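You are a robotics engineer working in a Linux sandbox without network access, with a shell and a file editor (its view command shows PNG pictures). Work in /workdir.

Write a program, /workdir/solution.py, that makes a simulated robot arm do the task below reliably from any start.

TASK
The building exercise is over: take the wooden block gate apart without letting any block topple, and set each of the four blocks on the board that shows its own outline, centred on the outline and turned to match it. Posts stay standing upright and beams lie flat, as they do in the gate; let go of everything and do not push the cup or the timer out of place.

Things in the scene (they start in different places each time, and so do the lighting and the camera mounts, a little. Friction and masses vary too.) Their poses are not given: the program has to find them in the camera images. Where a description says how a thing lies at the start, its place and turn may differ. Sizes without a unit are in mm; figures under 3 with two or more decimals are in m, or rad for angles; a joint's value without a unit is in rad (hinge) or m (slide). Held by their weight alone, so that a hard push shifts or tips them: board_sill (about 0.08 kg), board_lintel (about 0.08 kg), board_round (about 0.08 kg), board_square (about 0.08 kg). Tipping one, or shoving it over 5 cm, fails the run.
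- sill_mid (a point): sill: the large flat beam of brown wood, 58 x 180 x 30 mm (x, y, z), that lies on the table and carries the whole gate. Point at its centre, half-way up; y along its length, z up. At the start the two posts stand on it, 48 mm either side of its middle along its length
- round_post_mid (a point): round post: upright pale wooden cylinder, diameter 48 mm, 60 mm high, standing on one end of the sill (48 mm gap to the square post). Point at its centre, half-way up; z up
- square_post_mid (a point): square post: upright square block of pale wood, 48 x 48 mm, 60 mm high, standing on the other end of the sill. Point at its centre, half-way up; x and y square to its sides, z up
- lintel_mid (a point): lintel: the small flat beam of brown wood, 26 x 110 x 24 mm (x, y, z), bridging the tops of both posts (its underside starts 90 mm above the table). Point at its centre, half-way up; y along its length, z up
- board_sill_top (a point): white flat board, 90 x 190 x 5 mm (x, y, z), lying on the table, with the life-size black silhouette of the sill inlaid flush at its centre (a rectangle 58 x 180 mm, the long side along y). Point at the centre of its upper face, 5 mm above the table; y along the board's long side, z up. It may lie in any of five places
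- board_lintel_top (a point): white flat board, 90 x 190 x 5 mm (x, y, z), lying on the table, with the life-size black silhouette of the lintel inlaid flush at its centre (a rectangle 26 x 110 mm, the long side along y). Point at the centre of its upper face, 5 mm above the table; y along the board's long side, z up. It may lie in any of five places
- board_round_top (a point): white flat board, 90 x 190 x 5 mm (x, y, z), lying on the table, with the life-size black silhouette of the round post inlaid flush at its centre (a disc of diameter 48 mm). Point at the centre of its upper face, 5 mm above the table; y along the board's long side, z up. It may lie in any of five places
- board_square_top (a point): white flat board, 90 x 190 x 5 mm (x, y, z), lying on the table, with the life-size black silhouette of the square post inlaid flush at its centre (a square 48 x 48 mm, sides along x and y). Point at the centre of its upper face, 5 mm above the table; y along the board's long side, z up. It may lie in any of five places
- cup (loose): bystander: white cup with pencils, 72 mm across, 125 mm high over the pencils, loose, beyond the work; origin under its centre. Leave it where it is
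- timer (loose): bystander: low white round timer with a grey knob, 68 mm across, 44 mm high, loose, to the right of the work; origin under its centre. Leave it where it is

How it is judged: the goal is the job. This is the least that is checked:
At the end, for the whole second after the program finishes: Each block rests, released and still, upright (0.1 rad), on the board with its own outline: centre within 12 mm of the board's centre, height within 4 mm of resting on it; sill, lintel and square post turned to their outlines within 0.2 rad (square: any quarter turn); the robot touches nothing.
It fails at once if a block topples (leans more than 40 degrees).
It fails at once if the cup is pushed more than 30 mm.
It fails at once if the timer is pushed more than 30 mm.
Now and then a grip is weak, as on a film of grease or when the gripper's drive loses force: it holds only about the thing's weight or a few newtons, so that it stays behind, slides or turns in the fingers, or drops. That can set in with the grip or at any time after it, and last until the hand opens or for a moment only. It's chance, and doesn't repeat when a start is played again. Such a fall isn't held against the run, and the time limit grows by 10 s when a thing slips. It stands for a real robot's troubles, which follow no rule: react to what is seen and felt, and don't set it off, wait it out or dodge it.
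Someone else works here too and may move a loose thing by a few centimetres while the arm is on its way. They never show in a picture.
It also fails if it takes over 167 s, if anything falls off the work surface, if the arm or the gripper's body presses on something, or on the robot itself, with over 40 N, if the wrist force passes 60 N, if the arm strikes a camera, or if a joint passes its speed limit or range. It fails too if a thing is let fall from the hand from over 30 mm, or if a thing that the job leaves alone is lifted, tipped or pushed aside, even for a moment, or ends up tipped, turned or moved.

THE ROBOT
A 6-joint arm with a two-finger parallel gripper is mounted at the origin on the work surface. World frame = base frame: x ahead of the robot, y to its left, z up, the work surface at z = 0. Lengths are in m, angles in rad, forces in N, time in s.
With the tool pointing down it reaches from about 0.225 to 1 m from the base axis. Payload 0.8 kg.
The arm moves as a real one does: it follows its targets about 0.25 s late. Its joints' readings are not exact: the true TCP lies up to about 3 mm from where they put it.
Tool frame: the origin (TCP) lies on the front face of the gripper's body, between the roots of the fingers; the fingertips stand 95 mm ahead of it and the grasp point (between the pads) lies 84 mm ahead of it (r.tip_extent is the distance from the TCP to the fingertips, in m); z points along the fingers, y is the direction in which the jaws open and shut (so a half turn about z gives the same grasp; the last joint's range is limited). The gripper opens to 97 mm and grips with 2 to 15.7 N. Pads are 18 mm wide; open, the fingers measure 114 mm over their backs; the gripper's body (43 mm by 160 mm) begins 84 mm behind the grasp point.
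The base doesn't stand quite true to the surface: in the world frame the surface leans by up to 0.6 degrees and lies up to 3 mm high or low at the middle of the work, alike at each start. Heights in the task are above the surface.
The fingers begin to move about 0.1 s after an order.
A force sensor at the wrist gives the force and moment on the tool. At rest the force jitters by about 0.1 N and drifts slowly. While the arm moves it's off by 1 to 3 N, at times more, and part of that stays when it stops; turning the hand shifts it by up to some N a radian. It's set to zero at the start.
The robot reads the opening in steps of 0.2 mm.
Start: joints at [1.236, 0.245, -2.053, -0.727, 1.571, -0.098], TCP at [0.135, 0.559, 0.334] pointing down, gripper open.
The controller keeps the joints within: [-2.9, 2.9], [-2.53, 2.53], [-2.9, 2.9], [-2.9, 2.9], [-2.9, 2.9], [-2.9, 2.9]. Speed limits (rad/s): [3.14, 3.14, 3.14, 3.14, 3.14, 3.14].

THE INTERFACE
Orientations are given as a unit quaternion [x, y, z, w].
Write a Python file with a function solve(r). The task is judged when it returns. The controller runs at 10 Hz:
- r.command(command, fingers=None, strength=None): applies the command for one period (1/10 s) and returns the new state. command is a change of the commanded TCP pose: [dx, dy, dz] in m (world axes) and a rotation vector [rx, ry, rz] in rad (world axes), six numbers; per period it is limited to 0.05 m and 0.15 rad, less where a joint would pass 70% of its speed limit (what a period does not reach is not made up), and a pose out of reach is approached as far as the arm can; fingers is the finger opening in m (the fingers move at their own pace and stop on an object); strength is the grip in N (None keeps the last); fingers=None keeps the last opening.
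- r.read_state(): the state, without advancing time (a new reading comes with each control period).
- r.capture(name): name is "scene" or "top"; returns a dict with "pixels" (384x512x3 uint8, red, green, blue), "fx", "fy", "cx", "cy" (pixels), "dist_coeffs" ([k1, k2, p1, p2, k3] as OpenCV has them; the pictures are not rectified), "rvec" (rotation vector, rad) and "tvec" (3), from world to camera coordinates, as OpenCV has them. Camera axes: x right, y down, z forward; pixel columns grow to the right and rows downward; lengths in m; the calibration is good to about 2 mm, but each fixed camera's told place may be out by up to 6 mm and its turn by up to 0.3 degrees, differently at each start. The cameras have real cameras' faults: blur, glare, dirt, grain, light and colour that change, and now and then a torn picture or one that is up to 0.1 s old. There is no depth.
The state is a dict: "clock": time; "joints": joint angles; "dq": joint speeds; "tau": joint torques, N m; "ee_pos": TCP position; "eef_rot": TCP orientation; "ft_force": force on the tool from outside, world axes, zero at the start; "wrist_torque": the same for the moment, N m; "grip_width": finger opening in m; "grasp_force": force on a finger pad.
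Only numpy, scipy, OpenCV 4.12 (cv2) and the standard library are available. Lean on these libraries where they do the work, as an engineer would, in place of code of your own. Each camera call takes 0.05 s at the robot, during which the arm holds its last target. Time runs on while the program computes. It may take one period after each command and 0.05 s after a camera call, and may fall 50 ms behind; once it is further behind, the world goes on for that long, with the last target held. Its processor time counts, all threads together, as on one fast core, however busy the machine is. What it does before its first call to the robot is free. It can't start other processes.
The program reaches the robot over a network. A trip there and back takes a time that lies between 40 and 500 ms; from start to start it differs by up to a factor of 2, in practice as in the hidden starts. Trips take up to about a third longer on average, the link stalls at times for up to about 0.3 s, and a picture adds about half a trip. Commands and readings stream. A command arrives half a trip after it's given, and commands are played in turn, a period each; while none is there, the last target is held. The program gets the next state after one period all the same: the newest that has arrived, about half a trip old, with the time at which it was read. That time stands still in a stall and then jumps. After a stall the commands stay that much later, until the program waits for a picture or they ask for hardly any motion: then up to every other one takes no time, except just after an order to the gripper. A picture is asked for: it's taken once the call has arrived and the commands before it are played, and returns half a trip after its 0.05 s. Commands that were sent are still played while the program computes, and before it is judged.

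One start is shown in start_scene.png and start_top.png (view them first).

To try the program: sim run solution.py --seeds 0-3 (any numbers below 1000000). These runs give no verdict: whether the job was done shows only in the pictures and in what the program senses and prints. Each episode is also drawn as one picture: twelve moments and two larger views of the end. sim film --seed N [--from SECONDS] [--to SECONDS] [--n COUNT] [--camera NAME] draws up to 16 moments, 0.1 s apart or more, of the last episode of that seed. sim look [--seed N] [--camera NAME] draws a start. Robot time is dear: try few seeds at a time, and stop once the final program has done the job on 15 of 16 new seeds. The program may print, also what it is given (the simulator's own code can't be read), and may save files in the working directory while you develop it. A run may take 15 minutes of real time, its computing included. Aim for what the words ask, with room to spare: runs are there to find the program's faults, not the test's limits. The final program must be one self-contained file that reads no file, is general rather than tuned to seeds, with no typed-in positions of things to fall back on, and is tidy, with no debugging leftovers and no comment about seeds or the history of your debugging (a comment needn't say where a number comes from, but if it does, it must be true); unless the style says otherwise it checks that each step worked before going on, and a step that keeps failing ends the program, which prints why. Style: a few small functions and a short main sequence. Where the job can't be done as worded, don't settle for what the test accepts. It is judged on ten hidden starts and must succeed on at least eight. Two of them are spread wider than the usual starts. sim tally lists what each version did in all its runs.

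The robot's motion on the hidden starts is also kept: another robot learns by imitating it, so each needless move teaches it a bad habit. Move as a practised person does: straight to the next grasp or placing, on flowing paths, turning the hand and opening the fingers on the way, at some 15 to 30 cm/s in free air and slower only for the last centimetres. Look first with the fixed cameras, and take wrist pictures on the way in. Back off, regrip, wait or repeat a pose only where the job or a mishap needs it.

View /workdir/start_scene.png

View /workdir/start_top.png

```bash
cd /workdir; ls -la; sim --help; sim run --help; sim look --help; sim film --help; nproc; python3 -c "import cv2,scipy,numpy;print(cv2.__version__,scipy.__version__,numpy.__version__)"
```

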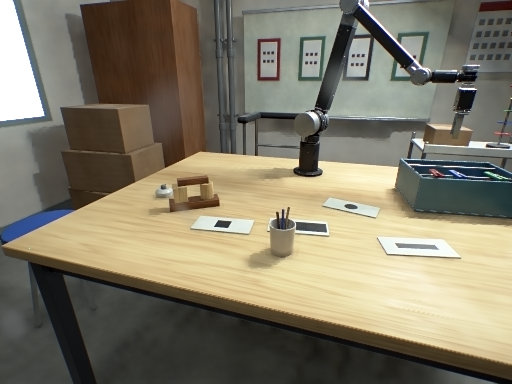

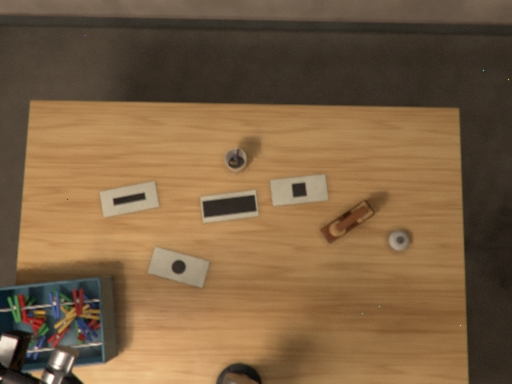

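```text
total 468
drwxr-xr-x  3 agent agent   4096 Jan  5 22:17 .
drwxr-xr-x 23 root  root    4096 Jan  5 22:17 ..
drwxr-xr-x  2 agent agent   4096 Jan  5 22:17 pics
-rw-r--r--  1 agent agent 217170 Jan  1  1970 start_scene.png
-rw-r--r--  1 agent agent 245261 Jan  1  1970 start_top.png
usage: sim [-h] {run,look,film,tally} ...

positional arguments:
  {run,look,film,tally}

options:
  -h, --help            show this help message and exit
usage: sim run [-h] [--seeds SEEDS] [--film] program

positional arguments:
  program

options:
  -h, --help     show this help message and exit
  --seeds SEEDS
  --film
usage: sim look [-h] [--seed SEED] [--camera CAMERA]

options:
  -h, --help       show this help message and exit
  --seed SEED
  --camera CAMERA
usage: sim film [-h] [--seed SEED] [--from START] [--to STOP] [--n N]
                [--camera CAMERA]

options:
  -h, --help       show this help message and exit
  --seed SEED
  --from START
  --to STOP
  --n N
  --camera CAMERA
4
4.12.0 1.16.1 2.3.5
```

```bash
cd /workdir; mkdir -p data; cat > grab.py <<'E'
import pickle, os, time
import numpy as np
def solve(r):
    s=r.read_state()
    out={'s':s,'top':[],'scene':[]}
    for i in range(3):
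        for n in ('top','scene'):
            out[n].append(r.capture(n))
    k=len(os.listdir('/workdir/data'))
    print(r.read_state()['clock'], r.tip_extent, [a for a in dir(r) if not a.startswith('_')])
    for n in ('top','scene'): print({k:np.round(v,4) for k,v in out[n][0].items() if k!='pixels'})
    print(s)
    tag=int(abs(out['top'][0]['tvec'][0])*1e7)%100000
    print('tag',tag)
    pickle.dump(out,open('/workdir/data/g%05d.pkl'%tag,'wb'))
E
sim run grab.py --seeds 0-3; ls data pics
```

```text
seed 0: ran (3.32 s)
  peaks (forces smoothed over 0.04 s; joint_speed as a share of its limit): {'wrist_N': 0.02, 'joint_speed': 0.0}
  printed:
    1.9167 0.0954 ['PlanningError', 'capture', 'command', 'read_state', 'tip_extent']
    {'fx': np.float64(484.0533), 'fy': np.float64(484.0533), 'cx': np.float64(268.94), 'cy': np.float64(202.9133), 'dist_coeffs': array([-0.0024,  0.    ,  0.    ,  0.    ,  0.    ]), 'rvec': array([ 2.1468, -2.1629,  0.1348]), 'tvec': array([-0.0999,  0.5935,  1.5525])}
    {'fx': np.float64(278.9333), 'fy': np.float64(278.9333), 'cx': np.float64(255.7667), 'cy': np.float64(191.7667), 'dist_coeffs': array([0., 0., 0., 0., 0.]), 'rvec': array([ 1.2964,  1.7848, -1.1419]), 'tvec': array([ 0.2591, -0.1376,  1.4453])}
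    {'clock': 0.0, 'joints': array([ 1.23557998,  0.24579159, -2.05316736, -0.72615104,  1.57079605,
           -0.09843877]), 'dq': array([ 0.00040553, -0.00040018, -0.00118355, -0.00178285, -0.00092251,
           -0.00025865]), 'tau': array([ 1.32564722e-01, -1.35840823e+01,  1.00036243e+01, -1.55575522e+00,
           -9.88014948e-03,  2.62891920e-02]), 'ee_pos': array([0.13480512, 0.55865208, 0.33315731]), 'eef_rot': array([ 7.85674897e-01,  6.18638783e-01, -8.47474792e-04,  5.41662159e-04]), 'ft_force': array([0., 0., 0.]), 'wrist_torque': array([-5.77819045e-05, -8.13009856e-04,  4.91798117e-04]), 'grasp_force': 0.0, 'grip_width': 0.096678}
    tag 99300
seed 1: ran (3.39 s)
  peaks (forces smoothed over 0.04 s; joint_speed as a share of its limit): {'wrist_N': 0.02, 'joint_speed': 0.0}
  printed:
    2.0 0.0954 ['PlanningError', 'capture', 'command', 'read_state', 'tip_extent']
    {'fx': np.float64(484.0533), 'fy': np.float64(484.0533), 'cx': np.float64(268.94), 'cy': np.float64(202.9133), 'dist_coeffs': array([-0.0024,  0.    ,  0.    ,  0.    ,  0.    ]), 'rvec': array([ 2.127 , -2.1712,  0.1366]), 'tvec': array([-0.0758,  0.59  ,  1.572 ])}
    {'fx': np.float64(278.9333), 'fy': np.float64(278.9333), 'cx': np.float64(255.7667), 'cy': np.float64(191.7667), 'dist_coeffs': array([0., 0., 0., 0., 0.]), 'rvec': array([ 1.305 ,  1.7336, -1.1427]), 'tvec': array([ 0.2324, -0.1345,  1.4388])}
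    {'clock': 0.0, 'joints': array([ 1.23559806,  0.24580815, -2.05319257, -0.72616903,  1.57080115,
           -0.09839096]), 'dq': array([-2.75274009e-04,  7.97363977e-05, -1.03834420e-03, -1.41408602e-03,
            9.71952338e-04,  6.00370466e-04]), 'tau': array([  0.1468097 , -13.67022159,  10.03613628,  -1.54599985,
             0.06270908,   0.06118549]), 'ee_pos': array([0.13479241, 0.55864881, 0.33313908]), 'eef_rot': array([ 7.85684087e-01,  6.18627093e-01, -8.58850776e-04,  5.45941079e-04]), 'ft_force': array([0., 0., 0.]), 'wrist_torque': array([0.00942325, 0.0062818 , 0.00355078]), 'grasp_force': 0.0, 'grip_width': 0.096678}
    tag 57889
seed 2: ran (3.33 s)
  peaks (forces smoothed over 0.04 s; joint_speed as a share of its limit): {'wrist_N': 0.02, 'joint_speed': 0.0}
  printed:
    1.9417 0.0954 ['PlanningError', 'capture', 'command', 'read_state', 'tip_extent']
    {'fx': np.float64(484.0533), 'fy': np.float64(484.0533), 'cx': np.float64(268.94), 'cy': np.float64(202.9133), 'dist_coeffs': array([-0.0024,  0.    ,  0.    ,  0.    ,  0.    ]), 'rvec': array([ 2.1776, -2.144 ,  0.1592]), 'tvec': array([-0.1126,  0.5951,  1.5754])}
    {'fx': np.float64(278.9333), 'fy': np.float64(278.9333), 'cx': np.float64(255.7667), 'cy': np.float64(191.7667), 'dist_coeffs': array([0., 0., 0., 0., 0.]), 'rvec': array([ 1.3077,  1.7785, -1.1802]), 'tvec': array([ 0.284 , -0.1487,  1.4545])}
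    {'clock': 0.0, 'joints': array([ 1.23562239,  0.24580877, -2.05318094, -0.72615273,  1.57078149,
           -0.09837646]), 'dq': array([-0.00039804, -0.00053493,  0.00042841, -0.0010179 ,  0.00049492,
           -0.00098255]), 'tau': array([ 1.32800705e-01, -1.37281254e+01,  1.00010572e+01, -1.55706476e+00,
           -3.91960003e-03, -4.73048764e-02]), 'ee_pos': array([0.13478184, 0.55865387, 0.33314158]), 'eef_rot': array([ 7.85681039e-01,  6.18630960e-01, -8.55778529e-04,  5.55669863e-04]), 'ft_force': array([0., 0., 0.]), 'wrist_torque': array([-0.00014466,  0.00136899,  0.00103235]), 'grasp_force': 0.0, 'grip_width': 0.096678}
    tag 26106
seed 3: ran (2.73 s)
  peaks (forces smoothed over 0.04 s; joint_speed as a share of its limit): {'wrist_N': 0.02, 'joint_speed': 0.0}
  printed:
    1.3667 0.0954 ['PlanningError', 'capture', 'command', 'read_state', 'tip_extent']
    {'fx': np.float64(484.0533), 'fy': np.float64(484.0533), 'cx': np.float64(268.94), 'cy': np.float64(202.9133), 'dist_coeffs': array([-0.0024,  0.    ,  0.    ,  0.    ,  0.    ]), 'rvec': array([ 2.1864, -2.1368,  0.1072]), 'tvec': array([-0.093 ,  0.5707,  1.5907])}
    {'fx': np.float64(278.9333), 'fy': np.float64(278.9333), 'cx': np.float64(255.7667), 'cy': np.float64(191.7667), 'dist_coeffs': array([0., 0., 0., 0., 0.]), 'rvec': array([ 1.3082,  1.7725, -1.1575]), 'tvec': array([ 0.2733, -0.149 ,  1.4544])}
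    {'clock': 0.0, 'joints': array([ 1.23560485,  0.24580552, -2.05319899, -0.72615478,  1.57082548,
           -0.09840048]), 'dq': array([-5.60175613e-04,  3.98083745e-04, -8.99071989e-05, -8.21929780e-04,
           -2.96104573e-04, -7.51356124e-04]), 'tau': array([ 7.78208937e-02, -1.38254095e+01,  9.98625825e+00, -1.48336775e+00,
            2.70785069e-02, -9.40683217e-03]), 'ee_pos': array([0.13478451, 0.55864652, 0.33313558]), 'eef_rot': array([ 7.85679038e-01,  6.18633489e-01, -8.73004347e-04,  5.40548966e-04]), 'ft_force': array([0., 0., 0.]), 'wrist_torque': array([-0.0074184 ,  0.00116193,  0.00565523]), 'grasp_force': 0.0, 'grip_width': 0.096678}
    tag 29638
4 run
data:
g26106.pkl
g29638.pkl
g57889.pkl
g99300.pkl

pics:
```

```bash
cd /workdir; mv data/g99300.pkl data/s0.pkl; mv data/g57889.pkl data/s1.pkl; mv data/g26106.pkl data/s2.pkl; mv data/g29638.pkl data/s3.pkl
cat > grab.py <<'E'
import pickle
def solve(r):
    out={'top':[],'scene':[]}
    for i in range(2):
        for n in ('top','scene'):
            out[n].append(r.capture(n))
    print(r.read_state()['clock'])
    pickle.dump(out,open('/workdir/data/last.pkl','wb'))
E
for s in 4 5 6 7 8 9 10 11 12 13 14 15; do sim run grab.py --seeds $s | grep -A1 printed | tail -1; mv data/last.pkl data/s$s.pkl; done
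cat > mont.py <<'E'
import pickle,cv2,numpy as np
for n in('top','scene'):
    ims=[pickle.load(open(f'data/s{s}.pkl','rb'))[n][0]['pixels'][:,:,::-1] for s in range(16)]
    ims=[i[84:] if n=='top' else i[60:330] for i in ims]
    cv2.imwrite(f'm_{n}.png',np.vstack([np.hstack(ims[i:i+4]) for i in range(0,16,4)]))
d=pickle.load(open('data/s0.pkl','rb'))
for n in('top','scene'):
    c=d[n][0];R=cv2.Rodrigues(c['rvec'])[0];print(-R.T@c['tvec'])
E
python3 mont.py; sim look --seed 20; ls pics
```

View /workdir/m_top.png

View /workdir/m_scene.png

```text
    0.975
    1.575
    1.6667
    1.275
    1.6
    1.2417
    1.1167
    1.4167
    1.4167
    1.5833
    1.1
    1.3583
[ 0.39137313 -0.10688464  1.61487174]
[1.38839865 0.1656606  0.46896299]
picture: /workdir/pics/look_1.png
look_1.png
```

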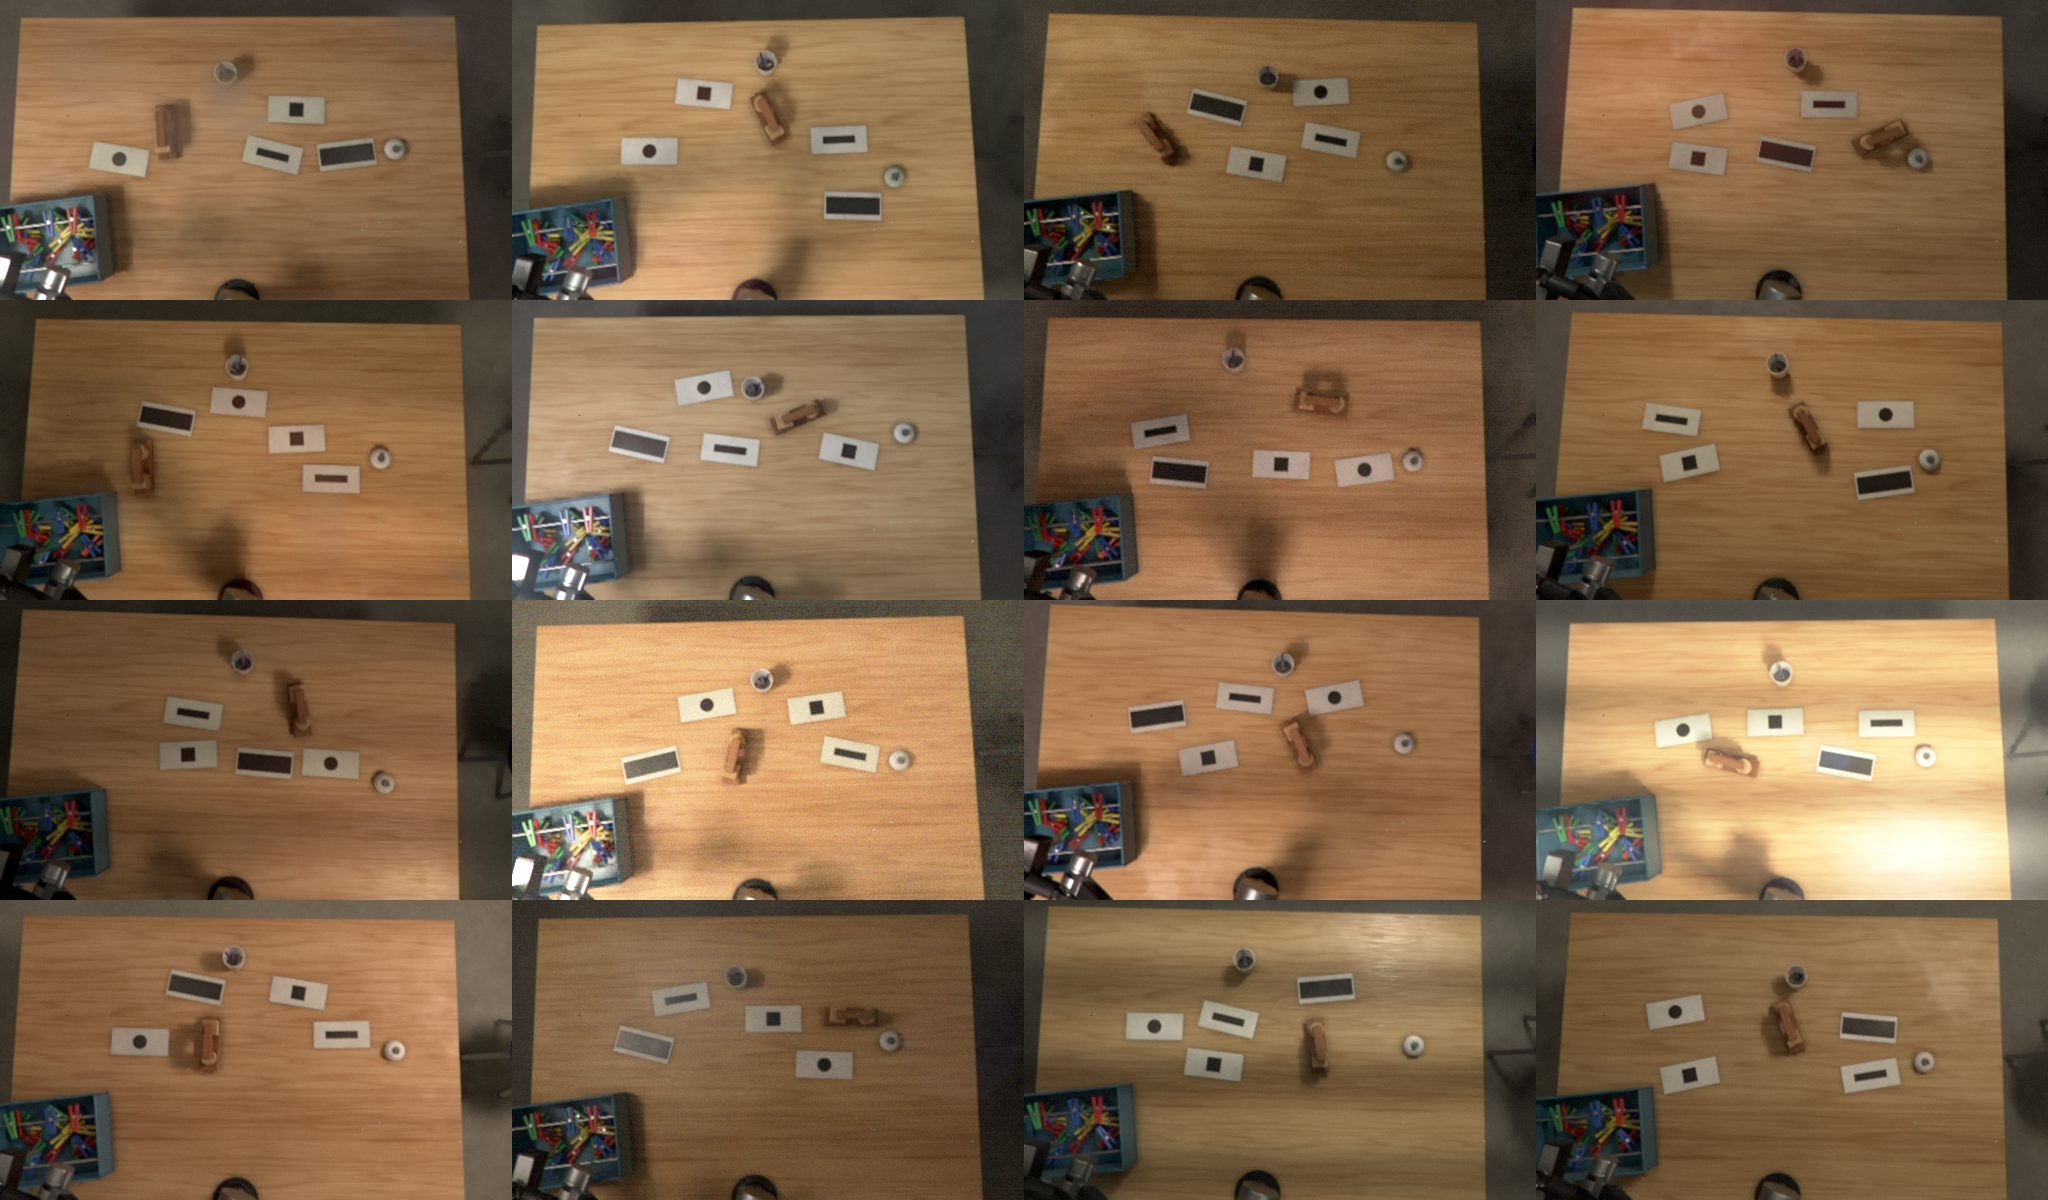

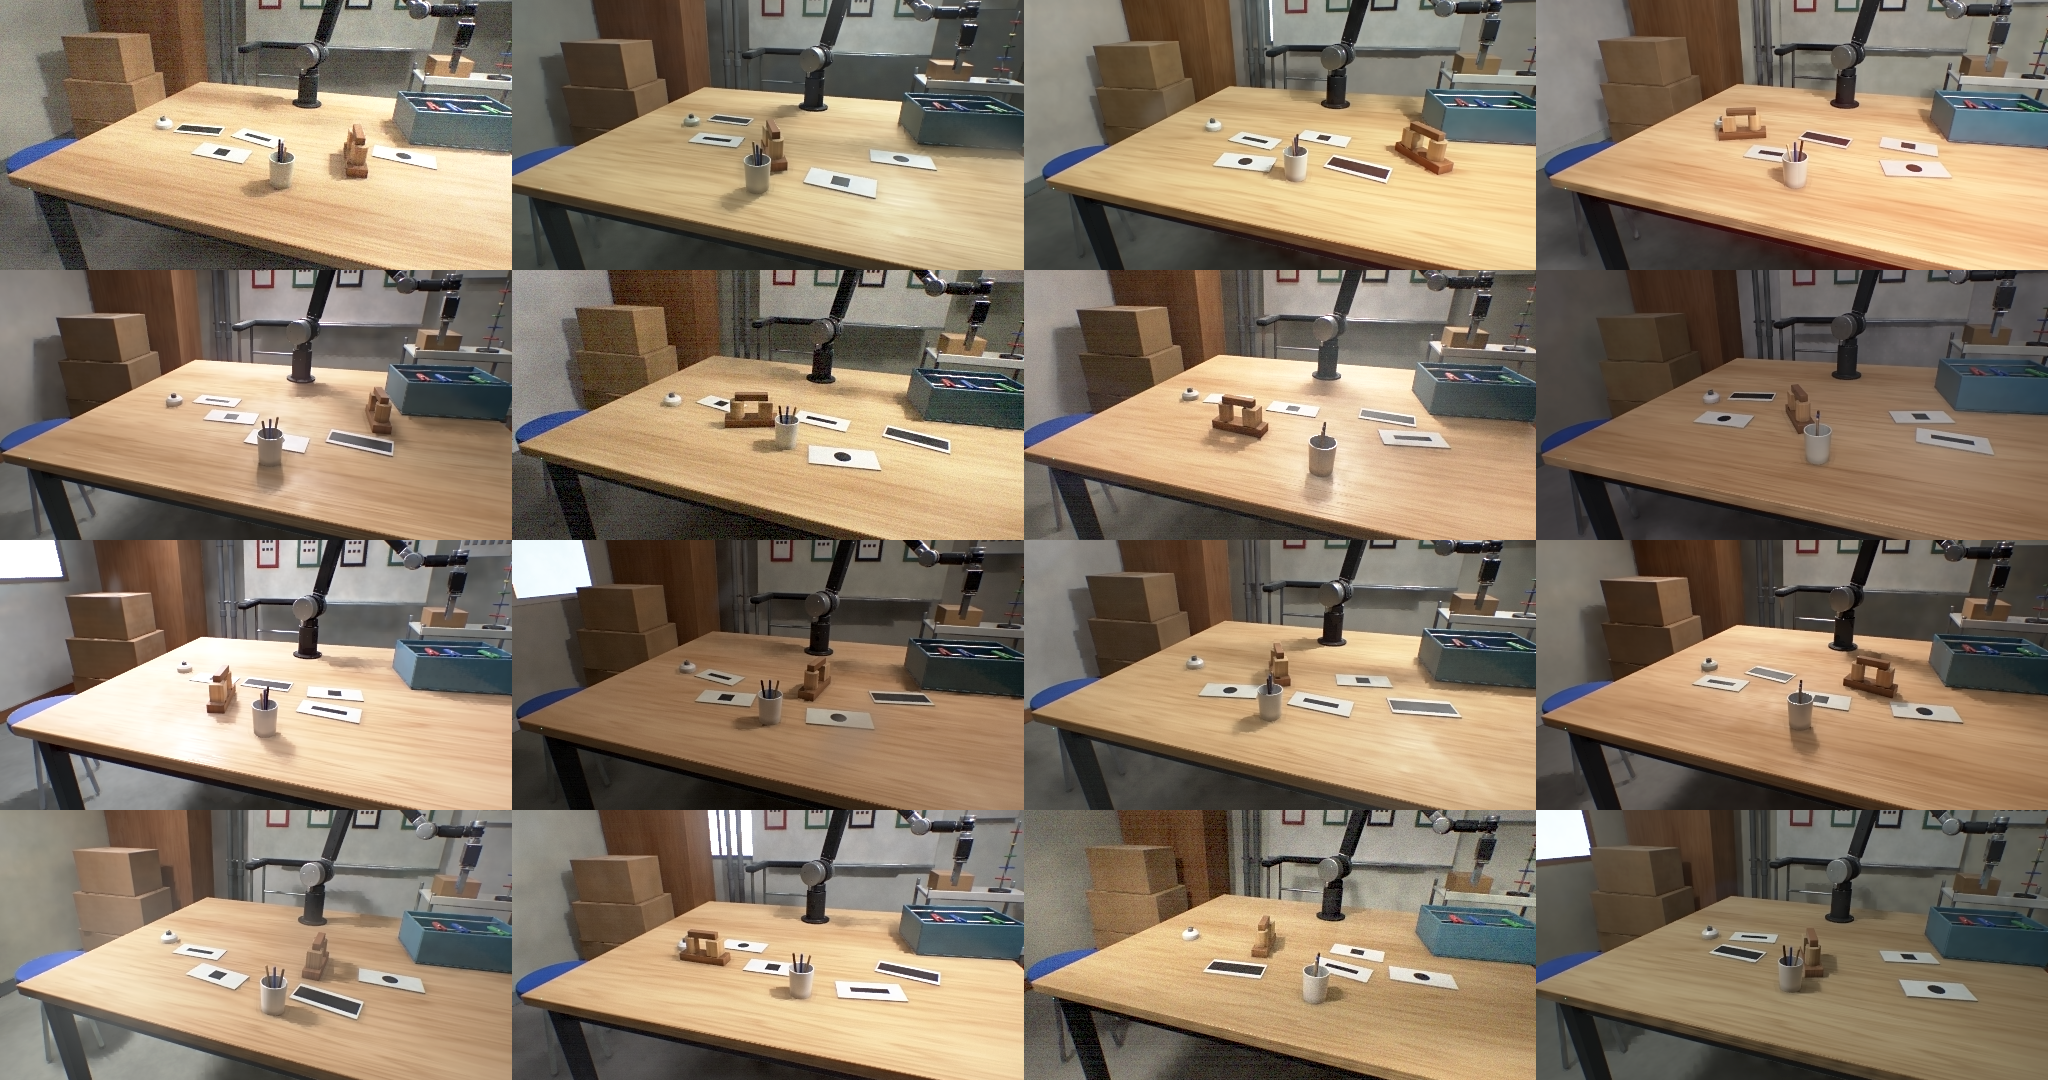

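```bash
cd /workdir; cat > zoom.py <<'E'
import pickle,cv2,numpy as np
P=[(167,130),(256,117),(133,137),(344,138),(142,165),(285,117),(297,102),(272,128),(299,107),(223,155),(275,145),(195,161),(208,143),(339,116),(293,145),(251,126)]
Q=[(356,150),(262,148),(400,148),(204,125),(380,140),(238,140),(215,145),(262,140),(222,150),(303,140),(255,125),(334,135),(316,145),(192,137),(241,125),(277,140)]
for n,PP,off in(('top',P,84),('scene',Q,60)):
  ims=[]
  for s in range(16):
    d=pickle.load(open(f'data/s{s}.pkl','rb'));im=d[n][0]['pixels'][:,:,::-1]
    x,y=PP[s];y+=off
    ims.append(cv2.resize(im[y-40:y+40,x-40:x+40],None,fx=5,fy=5,interpolation=cv2.INTER_CUBIC))
  cv2.imwrite(f'z_{n}.png',np.vstack([np.hstack(ims[i:i+4]) for i in range(0,16,4)]))
E
python3 zoom.py
```

View /workdir/z_top.png

View /workdir/z_scene.png

View /workdir/pics/look_1.png

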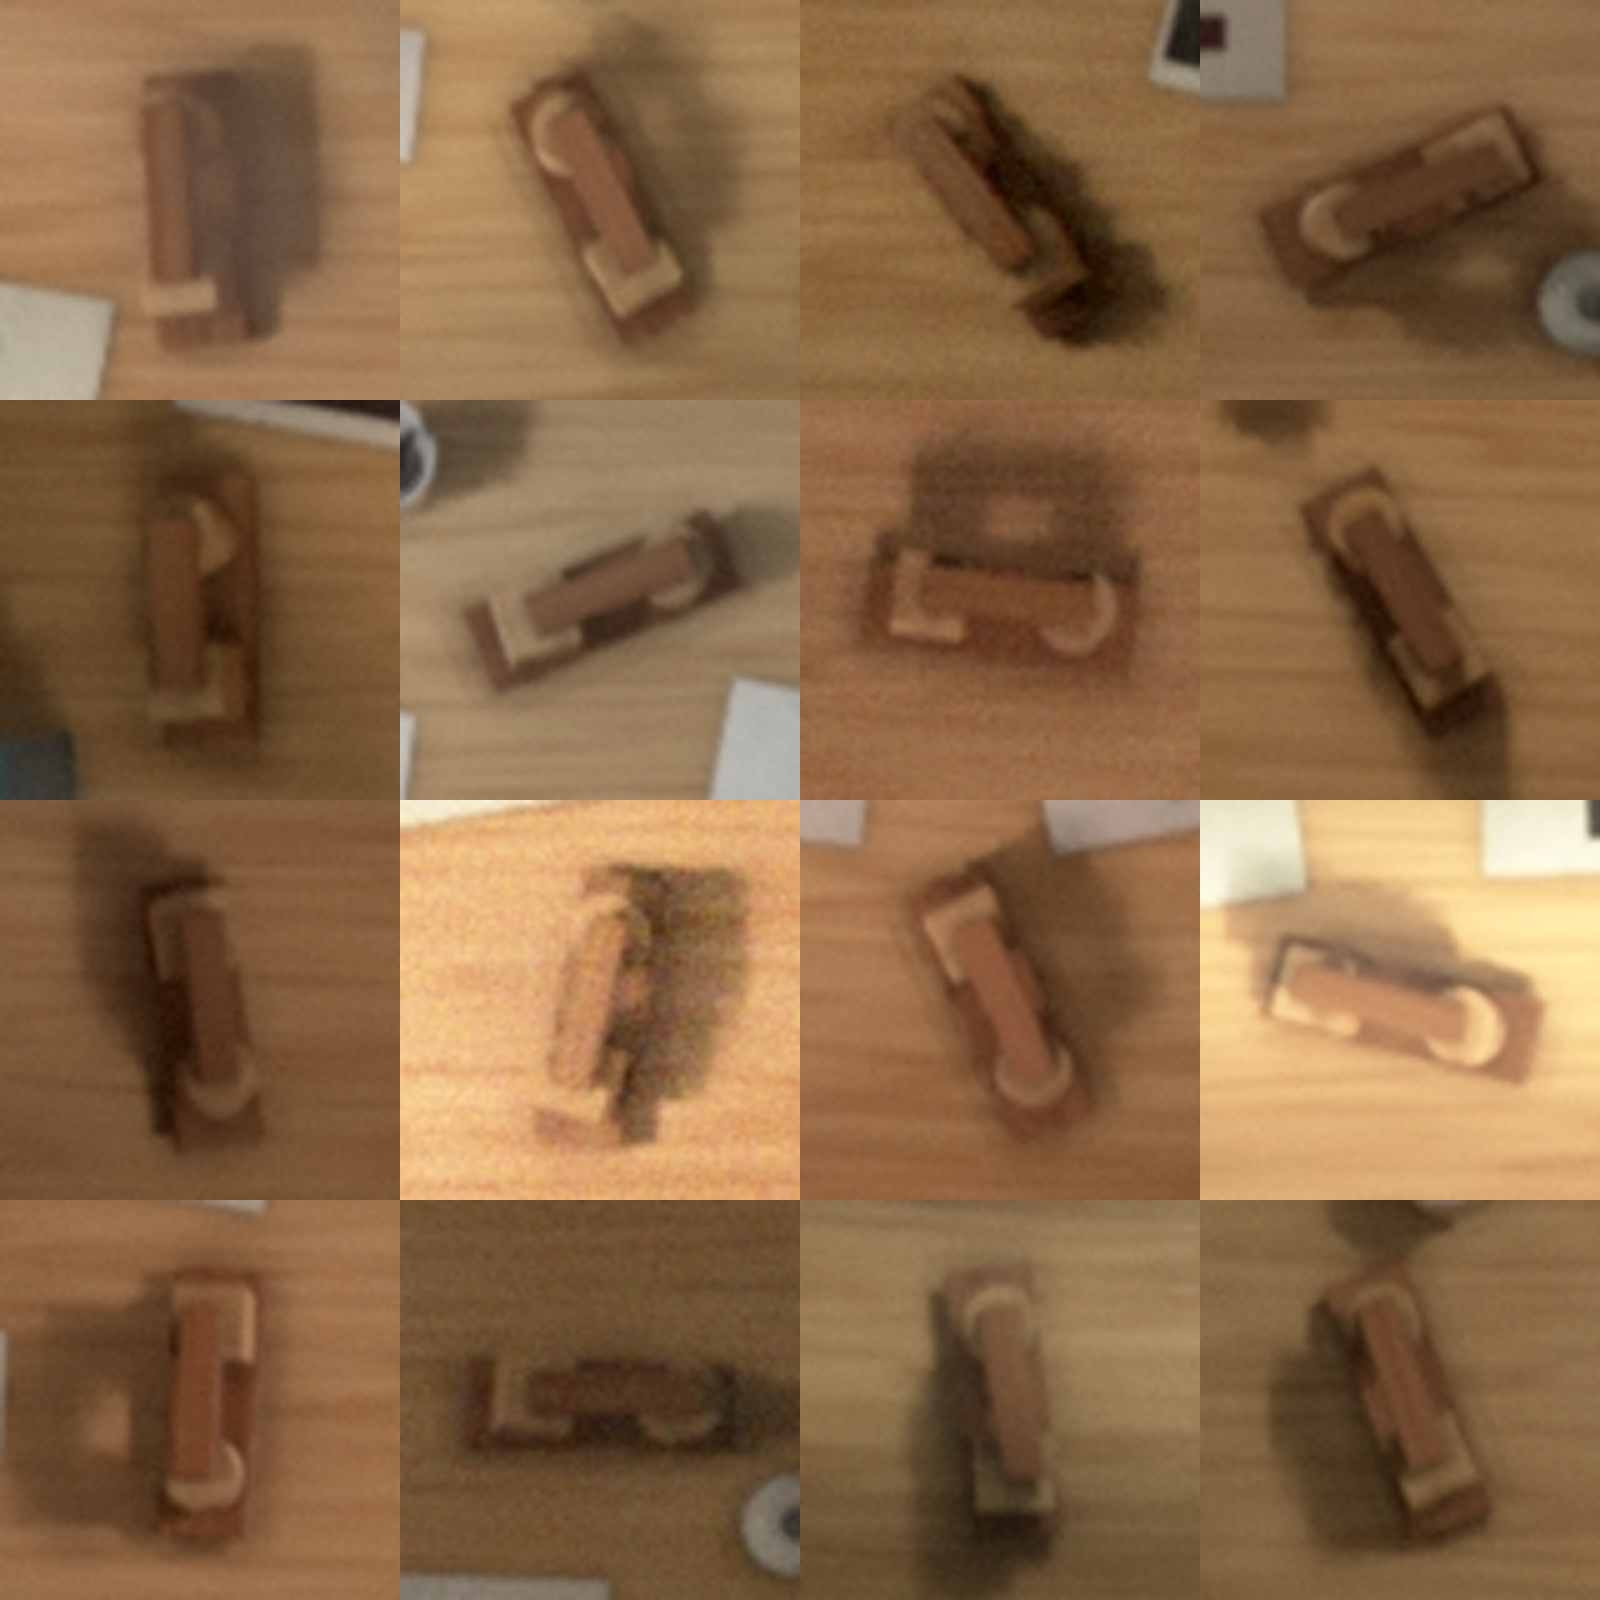

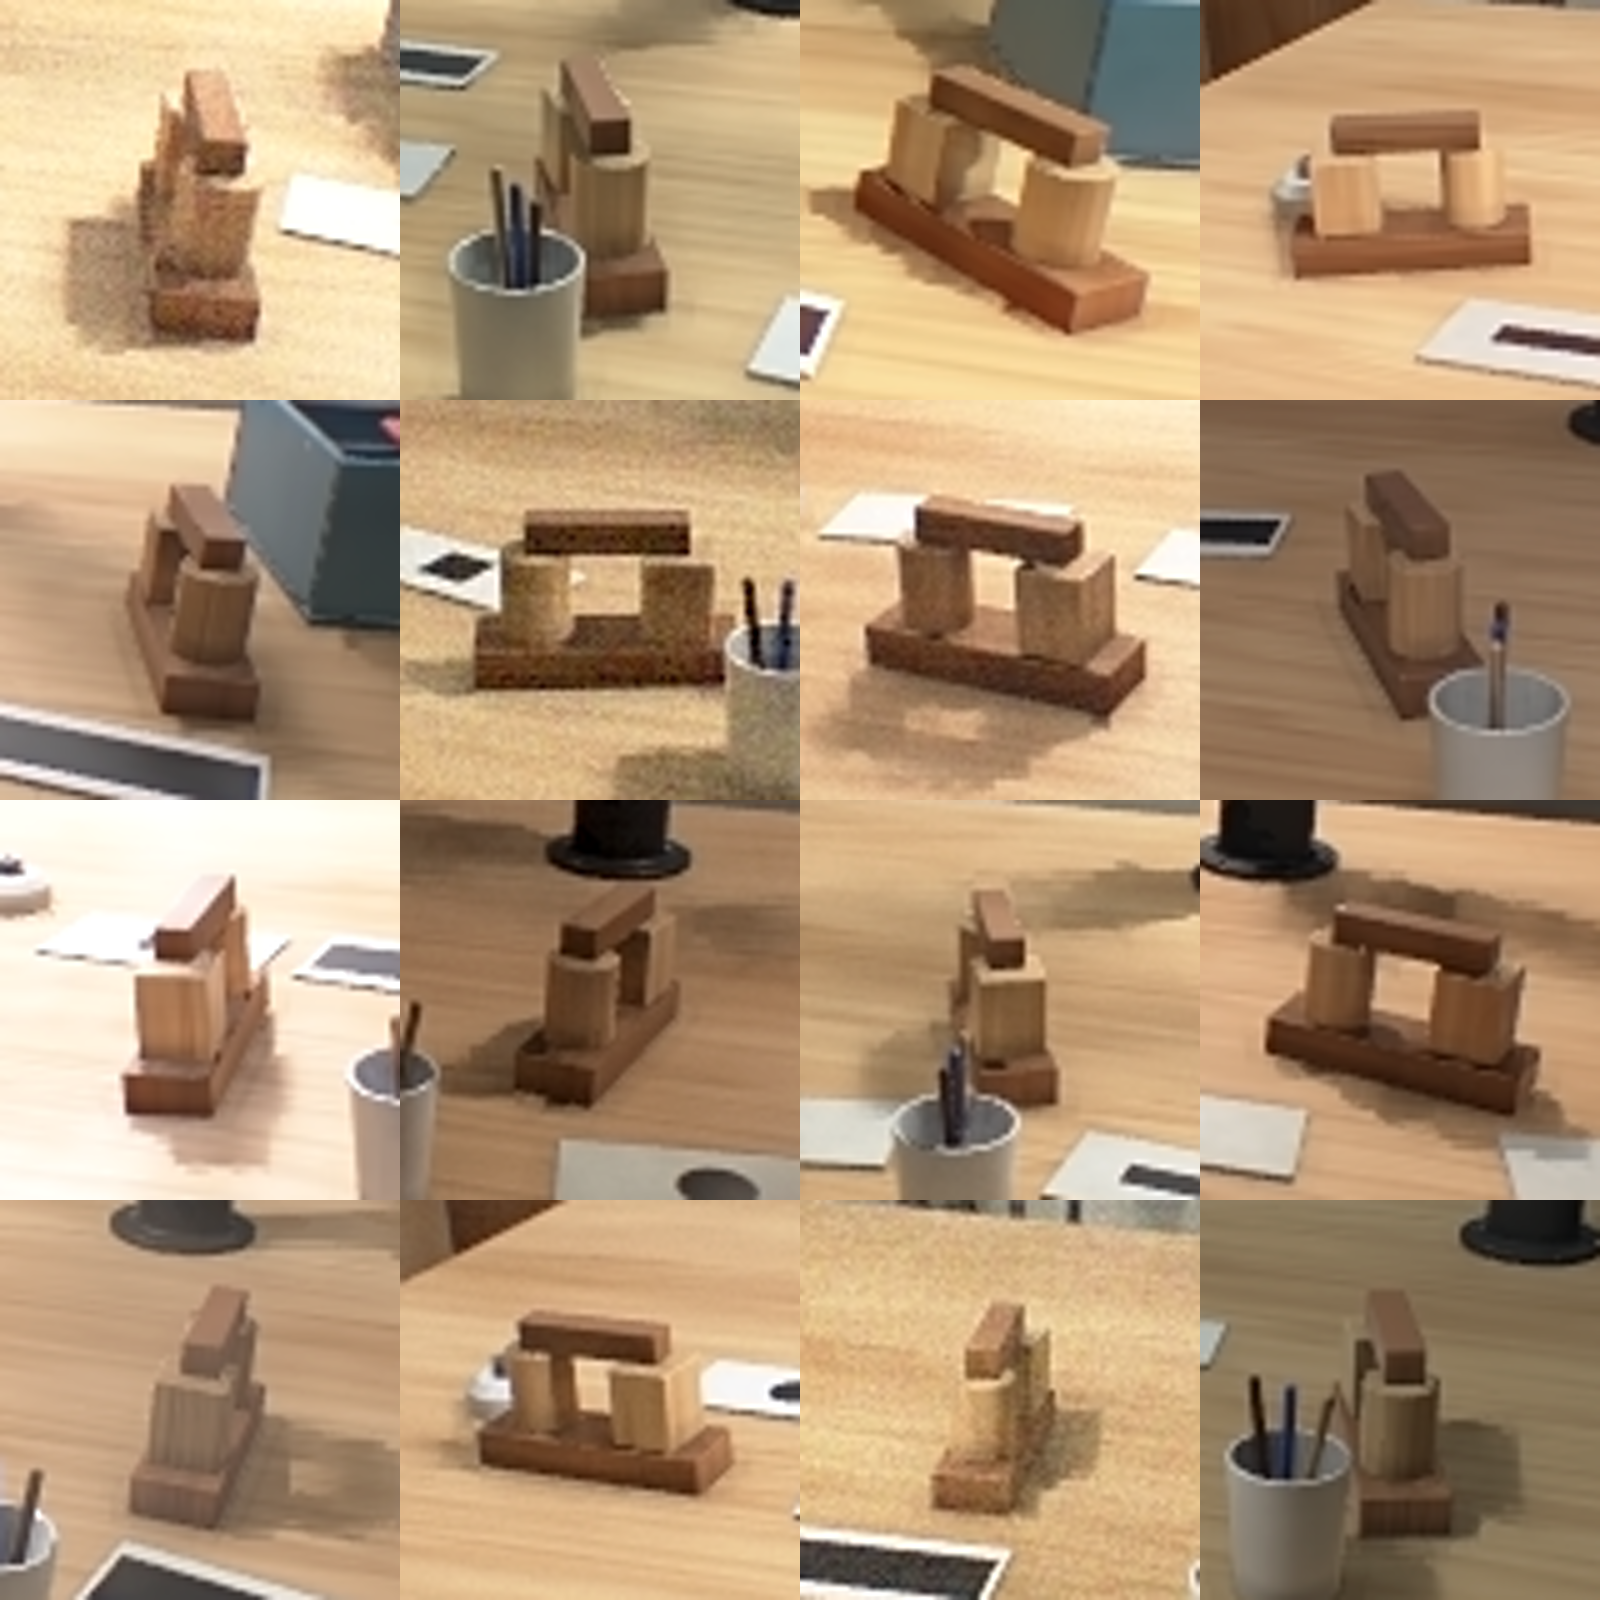

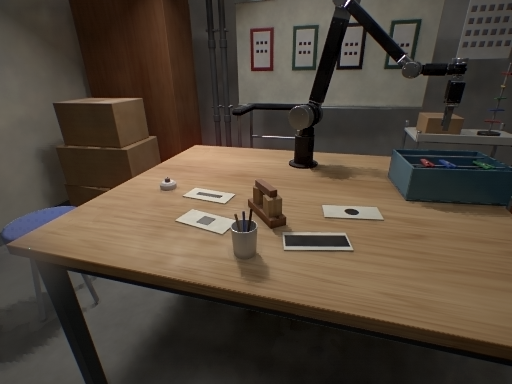

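```bash
cd /workdir; cat > exp1.py <<'E'
import pickle, numpy as np
from scipy.spatial.transform import Rotation as Rot
def solve(r):
    s=r.read_state(); log=[]; pics=[]
    R=Rot.from_quat(s['eef_rot']).as_matrix()
    cur=np.r_[s['ee_pos'],np.arctan2(R[1,0],R[0,0])]
    def step(p,**k):
        nonlocal cur
        d=p-cur; s=r.command([*d[:3],0,0,d[3]],**k); cur=p.copy(); log.append((cur,s)); return s
    def go(p,v=.25,**k):
        p=np.array(p,float);a=cur.copy(); n=int(max(np.linalg.norm((p-a)[:3])/v,abs(p-a)[3]/.8)*10)+3
        for i in range(1,n+1):
            u=i/n; step(a+(p-a)*(3*u*u-2*u**3),**k)
    def wait(n,**k):
        for i in range(n): s=step(cur,**k)
        return s
    def snap():
        t=r.capture('top');c=r.capture('scene');pics.append(dict(top=t,scene=c,s=r.read_state()))
    snap()
    for p in [(.5,.35,.26,.8),(.55,.1,.26,1.57),(.65,-.15,.26,0),(.45,-.45,.26,-1.57),(.4,-.2,.26,-.7)]:
        go(p);wait(6);snap()
    for p in [(.3,-.4,.115,-.7),(.75,-.45,.115,-.7),(.3,0,.115,0),(.75,.4,.115,.3)]:
        go([*p[:2],.26,p[3]],fingers=.05);go(p);s=wait(7);snap();f0=s['ft_force'][2]
        for i in range(60):
            s=step(cur-[0,0,.0006,0])
            if s['ft_force'][2]-f0>3:break
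        print(p,s['ee_pos'],s['ft_force'],cur)
        go([*p[:2],.26,p[3]])
    wait(15,fingers=0,strength=15);wait(15,fingers=.097)
    pickle.dump((log,pics),open('/workdir/data/exp1.pkl','wb'))
E
sim run exp1.py --seeds 0
```

```text
seed 0: ran (55.79 s)
  peaks (forces smoothed over 0.04 s; joint_speed as a share of its limit): {'wrist_N': 40.91, 'joint_speed': 0.61}
  printed:
    (0.3, -0.4, 0.115, -0.7) [ 0.30009974 -0.39972242  0.09566473] [-0.74883789 -0.43571762  3.50095669] [ 0.3    -0.4     0.0916 -0.7   ]
    (0.75, -0.45, 0.115, -0.7) [ 0.75040999 -0.44925153  0.09835772] [-5.93598831  2.20363411  7.80882758] [ 0.75   -0.45    0.0934 -0.7   ]
    (0.3, 0, 0.115, 0) [3.00062475e-01 2.82794908e-04 9.68078653e-02] [-1.91380264 -0.87915448  5.73819301] [0.3    0.     0.0928 0.    ]
    (0.75, 0.4, 0.115, 0.3) [0.74949767 0.40020056 0.10115658] [-2.44096799 -2.52761379  4.58826446] [0.75   0.4    0.0976 0.3   ]
seed 0 drawn, picture: /workdir/pics/film_17_0.png
1 run
```

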